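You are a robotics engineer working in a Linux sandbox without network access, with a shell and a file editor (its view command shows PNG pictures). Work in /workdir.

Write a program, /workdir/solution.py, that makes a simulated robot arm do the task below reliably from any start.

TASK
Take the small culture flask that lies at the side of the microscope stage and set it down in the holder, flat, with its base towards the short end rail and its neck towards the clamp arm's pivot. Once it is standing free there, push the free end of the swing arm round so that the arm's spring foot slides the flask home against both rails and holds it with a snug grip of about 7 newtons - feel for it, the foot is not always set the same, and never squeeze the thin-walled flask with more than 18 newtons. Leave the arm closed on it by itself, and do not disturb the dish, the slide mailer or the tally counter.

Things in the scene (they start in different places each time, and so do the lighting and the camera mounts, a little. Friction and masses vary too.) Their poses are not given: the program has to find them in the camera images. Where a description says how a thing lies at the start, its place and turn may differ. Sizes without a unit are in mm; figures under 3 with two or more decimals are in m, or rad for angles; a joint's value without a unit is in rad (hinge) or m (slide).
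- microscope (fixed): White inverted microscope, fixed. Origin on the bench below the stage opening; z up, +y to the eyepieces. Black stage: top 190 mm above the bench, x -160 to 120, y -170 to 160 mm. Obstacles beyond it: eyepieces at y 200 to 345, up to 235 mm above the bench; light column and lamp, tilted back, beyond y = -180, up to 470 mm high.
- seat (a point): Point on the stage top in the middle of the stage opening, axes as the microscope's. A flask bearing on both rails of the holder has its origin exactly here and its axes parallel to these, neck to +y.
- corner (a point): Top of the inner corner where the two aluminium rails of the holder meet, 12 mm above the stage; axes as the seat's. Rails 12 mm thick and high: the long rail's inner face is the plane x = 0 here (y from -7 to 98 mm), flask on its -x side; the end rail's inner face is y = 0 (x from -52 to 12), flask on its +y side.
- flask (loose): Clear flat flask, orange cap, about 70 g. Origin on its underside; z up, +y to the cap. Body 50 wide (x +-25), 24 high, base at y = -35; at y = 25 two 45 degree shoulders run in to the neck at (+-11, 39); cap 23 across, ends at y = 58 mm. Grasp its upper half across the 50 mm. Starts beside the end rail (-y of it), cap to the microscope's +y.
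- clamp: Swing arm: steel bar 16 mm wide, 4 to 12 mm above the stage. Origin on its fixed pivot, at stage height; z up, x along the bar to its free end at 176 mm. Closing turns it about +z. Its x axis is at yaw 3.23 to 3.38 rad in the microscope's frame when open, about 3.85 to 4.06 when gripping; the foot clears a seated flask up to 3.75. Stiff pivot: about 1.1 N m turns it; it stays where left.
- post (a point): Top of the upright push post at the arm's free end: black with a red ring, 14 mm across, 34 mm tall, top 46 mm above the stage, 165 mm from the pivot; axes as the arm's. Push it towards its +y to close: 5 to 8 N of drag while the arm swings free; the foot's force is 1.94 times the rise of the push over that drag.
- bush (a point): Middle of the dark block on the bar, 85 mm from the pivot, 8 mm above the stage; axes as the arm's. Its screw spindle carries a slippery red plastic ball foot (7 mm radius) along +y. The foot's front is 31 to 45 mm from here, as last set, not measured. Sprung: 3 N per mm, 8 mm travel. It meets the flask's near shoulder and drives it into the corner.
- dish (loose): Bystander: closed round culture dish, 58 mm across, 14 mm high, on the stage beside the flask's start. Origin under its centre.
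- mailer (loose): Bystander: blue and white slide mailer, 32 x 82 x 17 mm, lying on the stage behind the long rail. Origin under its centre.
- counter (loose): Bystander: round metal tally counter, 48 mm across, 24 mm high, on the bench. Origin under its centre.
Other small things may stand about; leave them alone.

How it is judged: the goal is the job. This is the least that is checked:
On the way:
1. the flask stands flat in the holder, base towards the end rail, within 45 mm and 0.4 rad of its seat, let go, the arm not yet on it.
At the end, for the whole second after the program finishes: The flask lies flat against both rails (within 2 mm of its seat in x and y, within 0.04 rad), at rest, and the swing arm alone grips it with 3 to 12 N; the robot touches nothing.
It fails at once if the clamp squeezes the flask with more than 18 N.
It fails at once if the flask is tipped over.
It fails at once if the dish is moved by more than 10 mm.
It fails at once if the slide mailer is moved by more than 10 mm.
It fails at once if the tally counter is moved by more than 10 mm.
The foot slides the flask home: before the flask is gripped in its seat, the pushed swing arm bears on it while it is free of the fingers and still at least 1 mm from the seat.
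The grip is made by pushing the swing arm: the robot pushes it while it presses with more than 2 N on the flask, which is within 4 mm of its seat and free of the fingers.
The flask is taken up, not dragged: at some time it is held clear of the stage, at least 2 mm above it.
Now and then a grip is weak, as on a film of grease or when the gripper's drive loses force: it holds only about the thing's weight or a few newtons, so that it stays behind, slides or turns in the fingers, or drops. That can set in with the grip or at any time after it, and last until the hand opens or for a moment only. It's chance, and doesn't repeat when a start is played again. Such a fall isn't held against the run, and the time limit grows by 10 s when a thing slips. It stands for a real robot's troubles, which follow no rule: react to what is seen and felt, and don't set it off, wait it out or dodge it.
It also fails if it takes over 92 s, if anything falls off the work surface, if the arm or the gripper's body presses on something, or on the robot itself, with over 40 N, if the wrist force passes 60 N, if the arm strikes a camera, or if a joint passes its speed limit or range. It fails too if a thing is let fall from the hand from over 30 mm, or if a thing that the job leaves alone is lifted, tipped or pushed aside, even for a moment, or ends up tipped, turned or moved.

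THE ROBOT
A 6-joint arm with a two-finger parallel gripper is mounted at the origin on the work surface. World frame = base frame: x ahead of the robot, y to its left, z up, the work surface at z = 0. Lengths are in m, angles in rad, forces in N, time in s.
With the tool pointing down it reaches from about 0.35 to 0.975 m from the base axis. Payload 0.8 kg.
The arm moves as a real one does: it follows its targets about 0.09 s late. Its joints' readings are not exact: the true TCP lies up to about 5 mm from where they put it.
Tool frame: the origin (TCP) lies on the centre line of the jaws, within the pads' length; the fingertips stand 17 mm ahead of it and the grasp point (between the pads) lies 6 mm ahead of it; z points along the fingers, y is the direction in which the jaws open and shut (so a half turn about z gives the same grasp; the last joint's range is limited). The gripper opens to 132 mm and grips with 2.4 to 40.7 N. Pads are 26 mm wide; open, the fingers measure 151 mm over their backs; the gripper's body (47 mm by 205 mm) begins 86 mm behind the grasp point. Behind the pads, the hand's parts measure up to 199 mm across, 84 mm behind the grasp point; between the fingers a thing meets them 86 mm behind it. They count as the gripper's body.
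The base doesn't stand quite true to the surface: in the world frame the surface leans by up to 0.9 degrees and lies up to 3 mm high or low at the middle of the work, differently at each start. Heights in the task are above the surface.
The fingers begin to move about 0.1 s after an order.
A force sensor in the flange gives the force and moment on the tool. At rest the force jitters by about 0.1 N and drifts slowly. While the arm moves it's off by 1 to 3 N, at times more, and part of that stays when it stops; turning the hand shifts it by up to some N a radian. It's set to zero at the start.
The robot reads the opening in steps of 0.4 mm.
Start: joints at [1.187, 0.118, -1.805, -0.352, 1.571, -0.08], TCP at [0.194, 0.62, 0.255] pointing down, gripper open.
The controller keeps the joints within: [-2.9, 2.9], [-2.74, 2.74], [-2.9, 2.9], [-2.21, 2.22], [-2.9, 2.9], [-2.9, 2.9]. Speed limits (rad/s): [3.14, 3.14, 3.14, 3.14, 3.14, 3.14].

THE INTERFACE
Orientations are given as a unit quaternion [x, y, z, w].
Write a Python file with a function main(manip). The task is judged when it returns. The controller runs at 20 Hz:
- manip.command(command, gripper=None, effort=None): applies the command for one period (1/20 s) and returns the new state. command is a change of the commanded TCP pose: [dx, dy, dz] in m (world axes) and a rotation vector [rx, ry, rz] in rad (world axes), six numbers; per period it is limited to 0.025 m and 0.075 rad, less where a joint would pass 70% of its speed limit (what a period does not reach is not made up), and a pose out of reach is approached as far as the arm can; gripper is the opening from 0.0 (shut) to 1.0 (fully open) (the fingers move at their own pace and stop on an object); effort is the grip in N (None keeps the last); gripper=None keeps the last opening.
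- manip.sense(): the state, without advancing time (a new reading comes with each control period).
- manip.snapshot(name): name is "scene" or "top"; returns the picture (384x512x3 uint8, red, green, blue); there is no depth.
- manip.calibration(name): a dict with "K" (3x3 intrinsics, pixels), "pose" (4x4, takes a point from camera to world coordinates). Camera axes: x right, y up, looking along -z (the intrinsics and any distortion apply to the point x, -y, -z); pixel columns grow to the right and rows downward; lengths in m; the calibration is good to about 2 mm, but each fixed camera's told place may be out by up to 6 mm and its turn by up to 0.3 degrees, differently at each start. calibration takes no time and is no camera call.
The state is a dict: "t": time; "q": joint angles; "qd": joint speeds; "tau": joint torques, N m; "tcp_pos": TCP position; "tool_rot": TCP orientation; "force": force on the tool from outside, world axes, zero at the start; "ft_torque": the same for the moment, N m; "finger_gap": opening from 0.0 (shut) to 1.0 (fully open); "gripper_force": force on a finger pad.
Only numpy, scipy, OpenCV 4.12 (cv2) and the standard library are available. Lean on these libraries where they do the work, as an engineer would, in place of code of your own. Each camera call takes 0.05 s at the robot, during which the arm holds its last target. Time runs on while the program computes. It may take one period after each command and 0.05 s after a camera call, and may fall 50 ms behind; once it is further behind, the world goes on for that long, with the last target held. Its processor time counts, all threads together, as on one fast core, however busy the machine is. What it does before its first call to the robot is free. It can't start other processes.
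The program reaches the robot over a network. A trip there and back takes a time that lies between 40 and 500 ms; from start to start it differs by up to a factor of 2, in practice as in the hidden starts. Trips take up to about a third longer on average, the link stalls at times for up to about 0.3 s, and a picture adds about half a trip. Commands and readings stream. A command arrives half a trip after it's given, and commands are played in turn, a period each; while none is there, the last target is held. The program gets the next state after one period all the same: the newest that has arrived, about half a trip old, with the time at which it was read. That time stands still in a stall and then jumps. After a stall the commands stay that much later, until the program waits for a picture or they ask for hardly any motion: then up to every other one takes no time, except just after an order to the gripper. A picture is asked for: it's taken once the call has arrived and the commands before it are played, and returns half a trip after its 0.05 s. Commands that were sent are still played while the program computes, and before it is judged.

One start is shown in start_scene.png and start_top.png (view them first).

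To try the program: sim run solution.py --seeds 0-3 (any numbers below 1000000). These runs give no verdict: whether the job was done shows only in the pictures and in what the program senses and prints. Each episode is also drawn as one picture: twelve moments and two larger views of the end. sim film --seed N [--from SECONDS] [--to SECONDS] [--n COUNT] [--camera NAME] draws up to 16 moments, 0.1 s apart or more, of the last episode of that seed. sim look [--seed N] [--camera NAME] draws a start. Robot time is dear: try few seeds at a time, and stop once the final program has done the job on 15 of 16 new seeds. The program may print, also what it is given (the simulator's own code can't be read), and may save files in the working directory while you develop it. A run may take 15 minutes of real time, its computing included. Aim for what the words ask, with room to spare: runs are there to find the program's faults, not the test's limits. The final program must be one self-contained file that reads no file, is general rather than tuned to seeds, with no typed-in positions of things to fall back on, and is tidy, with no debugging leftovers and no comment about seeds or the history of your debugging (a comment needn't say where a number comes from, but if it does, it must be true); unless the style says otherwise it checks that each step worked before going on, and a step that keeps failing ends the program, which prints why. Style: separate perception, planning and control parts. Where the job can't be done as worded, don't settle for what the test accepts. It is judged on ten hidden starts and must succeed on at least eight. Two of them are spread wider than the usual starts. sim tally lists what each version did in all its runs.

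View /workdir/start_scene.png

View /workdir/start_top.png

```bash
cd /workdir; ls -la; sim --help; sim run --help; sim look --help; sim film --help; nproc; python3 -c "import cv2,scipy,numpy;print(cv2.__version__,scipy.__version__,numpy.__version__)"
```

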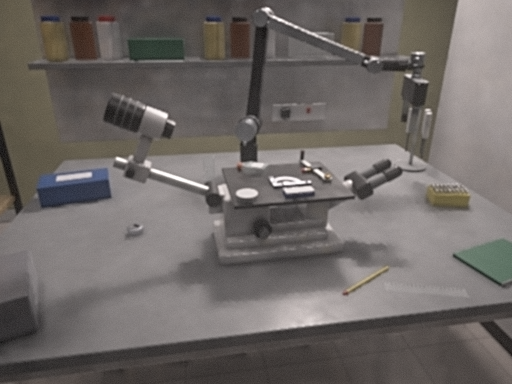

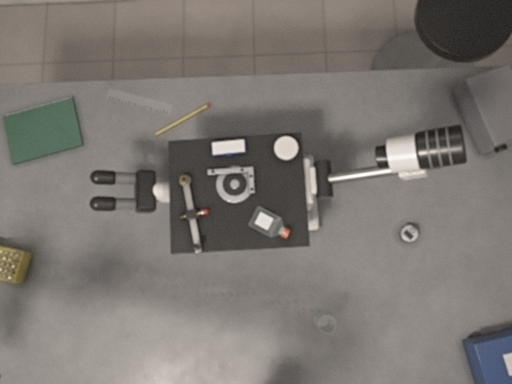

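```text
total 504
drwxr-xr-x  3 agent agent   4096 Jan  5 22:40 .
drwxr-xr-x 23 root  root    4096 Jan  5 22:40 ..
drwxr-xr-x  2 agent agent   4096 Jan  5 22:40 pics
-rw-r--r--  1 agent agent 264102 Jan  1  1970 start_scene.png
-rw-r--r--  1 agent agent 236019 Jan  1  1970 start_top.png
usage: sim [-h] {run,look,film,tally} ...

positional arguments:
  {run,look,film,tally}

options:
  -h, --help            show this help message and exit
usage: sim run [-h] [--seeds SEEDS] [--film] program

positional arguments:
  program

options:
  -h, --help     show this help message and exit
  --seeds SEEDS
  --film
usage: sim look [-h] [--seed SEED] [--camera CAMERA]

options:
  -h, --help       show this help message and exit
  --seed SEED
  --camera CAMERA
usage: sim film [-h] [--seed SEED] [--from START] [--to STOP] [--n N]
                [--camera CAMERA]

options:
  -h, --help       show this help message and exit
  --seed SEED
  --from START
  --to STOP
  --n N
  --camera CAMERA
4
4.12.0 1.16.1 2.3.5
```

```bash
cd /workdir; python3 -c "
import cv2
a=cv2.imread('start_top.png')[115:275,150:350];b=cv2.imread('start_scene.png')[130:250,190:390]
import numpy as np
cv2.imwrite('z.png',np.vstack([cv2.resize(x,None,fx=6,fy=6,interpolation=cv2.INTER_CUBIC) for x in (a,b)]))"; sim look --seed 1; sim look --seed 1 --camera top; ls pics; sim tally
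```

View /workdir/z.png

```text
picture: /workdir/pics/look_1.png
picture: /workdir/pics/look_2.png
look_1.png
look_2.png
no runs yet
```

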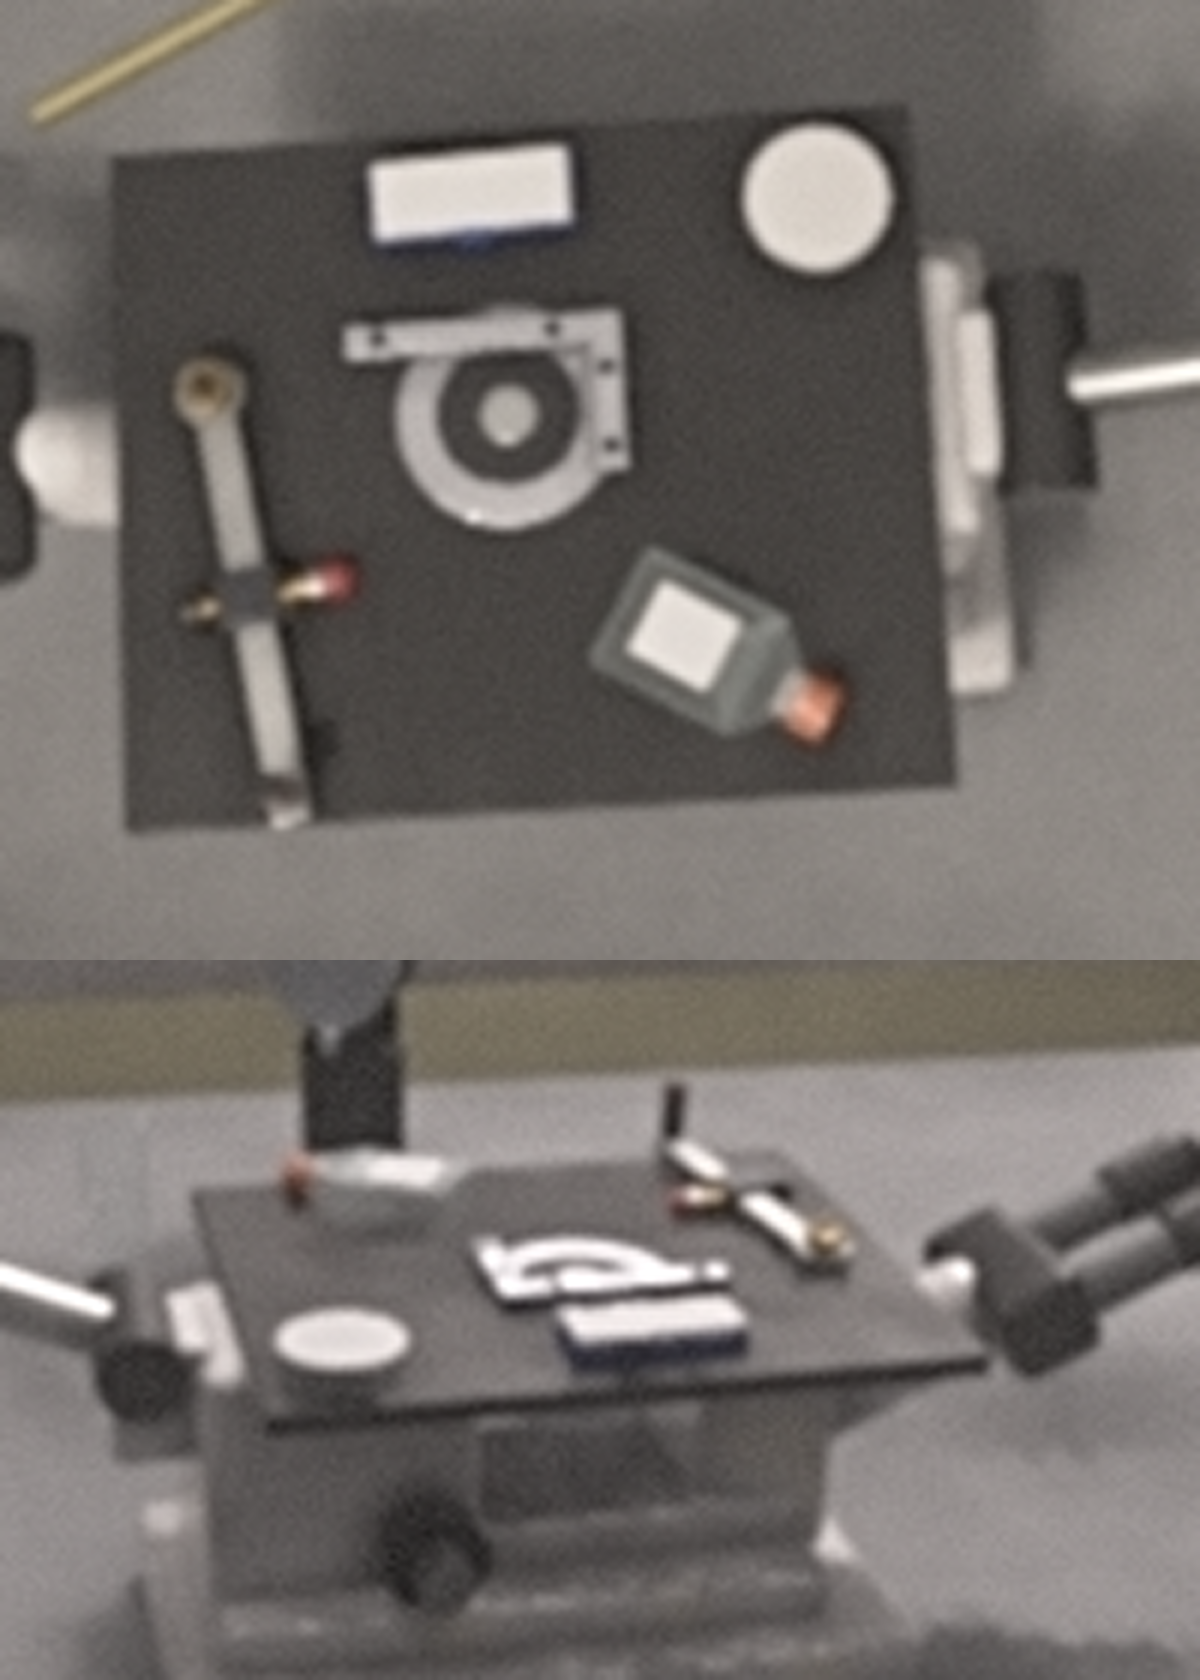

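```bash
cd /workdir; mkdir -p d; python3 -c "
import cv2;print(cv2.imread('pics/look_1.png').shape,cv2.imread('pics/look_2.png').shape)"; time for s in $(seq 0 23); do p=$(sim look --seed $s --camera top | awk '{print $2}'); cp $p d/top_$s.png; done; ls pics d
```

View /workdir/pics/look_1.png

```text
(384, 512, 3) (384, 512, 3)
d:
top_0.png
top_1.png
top_10.png
top_11.png
top_12.png
top_13.png
top_14.png
top_15.png
top_16.png
top_17.png
top_18.png
top_19.png
top_2.png
top_20.png
top_21.png
top_22.png
top_23.png
top_3.png
top_4.png
top_5.png
top_6.png
top_7.png
top_8.png
top_9.png

pics:
look_1.png
look_10.png
look_11.png
look_12.png
look_13.png
look_14.png
look_15.png
look_16.png
look_17.png
look_18.png
look_19.png
look_2.png
look_20.png
look_21.png
look_22.png
look_23.png
look_24.png
look_25.png
look_26.png
look_3.png
look_4.png
look_5.png
look_6.png
look_7.png
look_8.png
look_9.png

real	1m2.552s
user	0m1.090s
sys	0m0.308s
```

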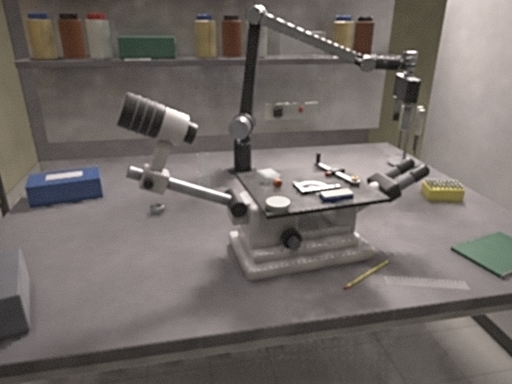

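```bash
cd /workdir; python3 -c "
import cv2,numpy as np
ims=[cv2.resize(cv2.imread(f'd/top_{s}.png')[85:300,135:385],None,fx=1.6,fy=1.6,interpolation=cv2.INTER_CUBIC) for s in range(24)]
for i,m in enumerate(ims): cv2.putText(m,str(i),(5,20),0,.7,(0,255,255),2)
cv2.imwrite('z.png',np.vstack([np.hstack(ims[i:i+4]) for i in range(0,24,4)]))"
```

View /workdir/z.png

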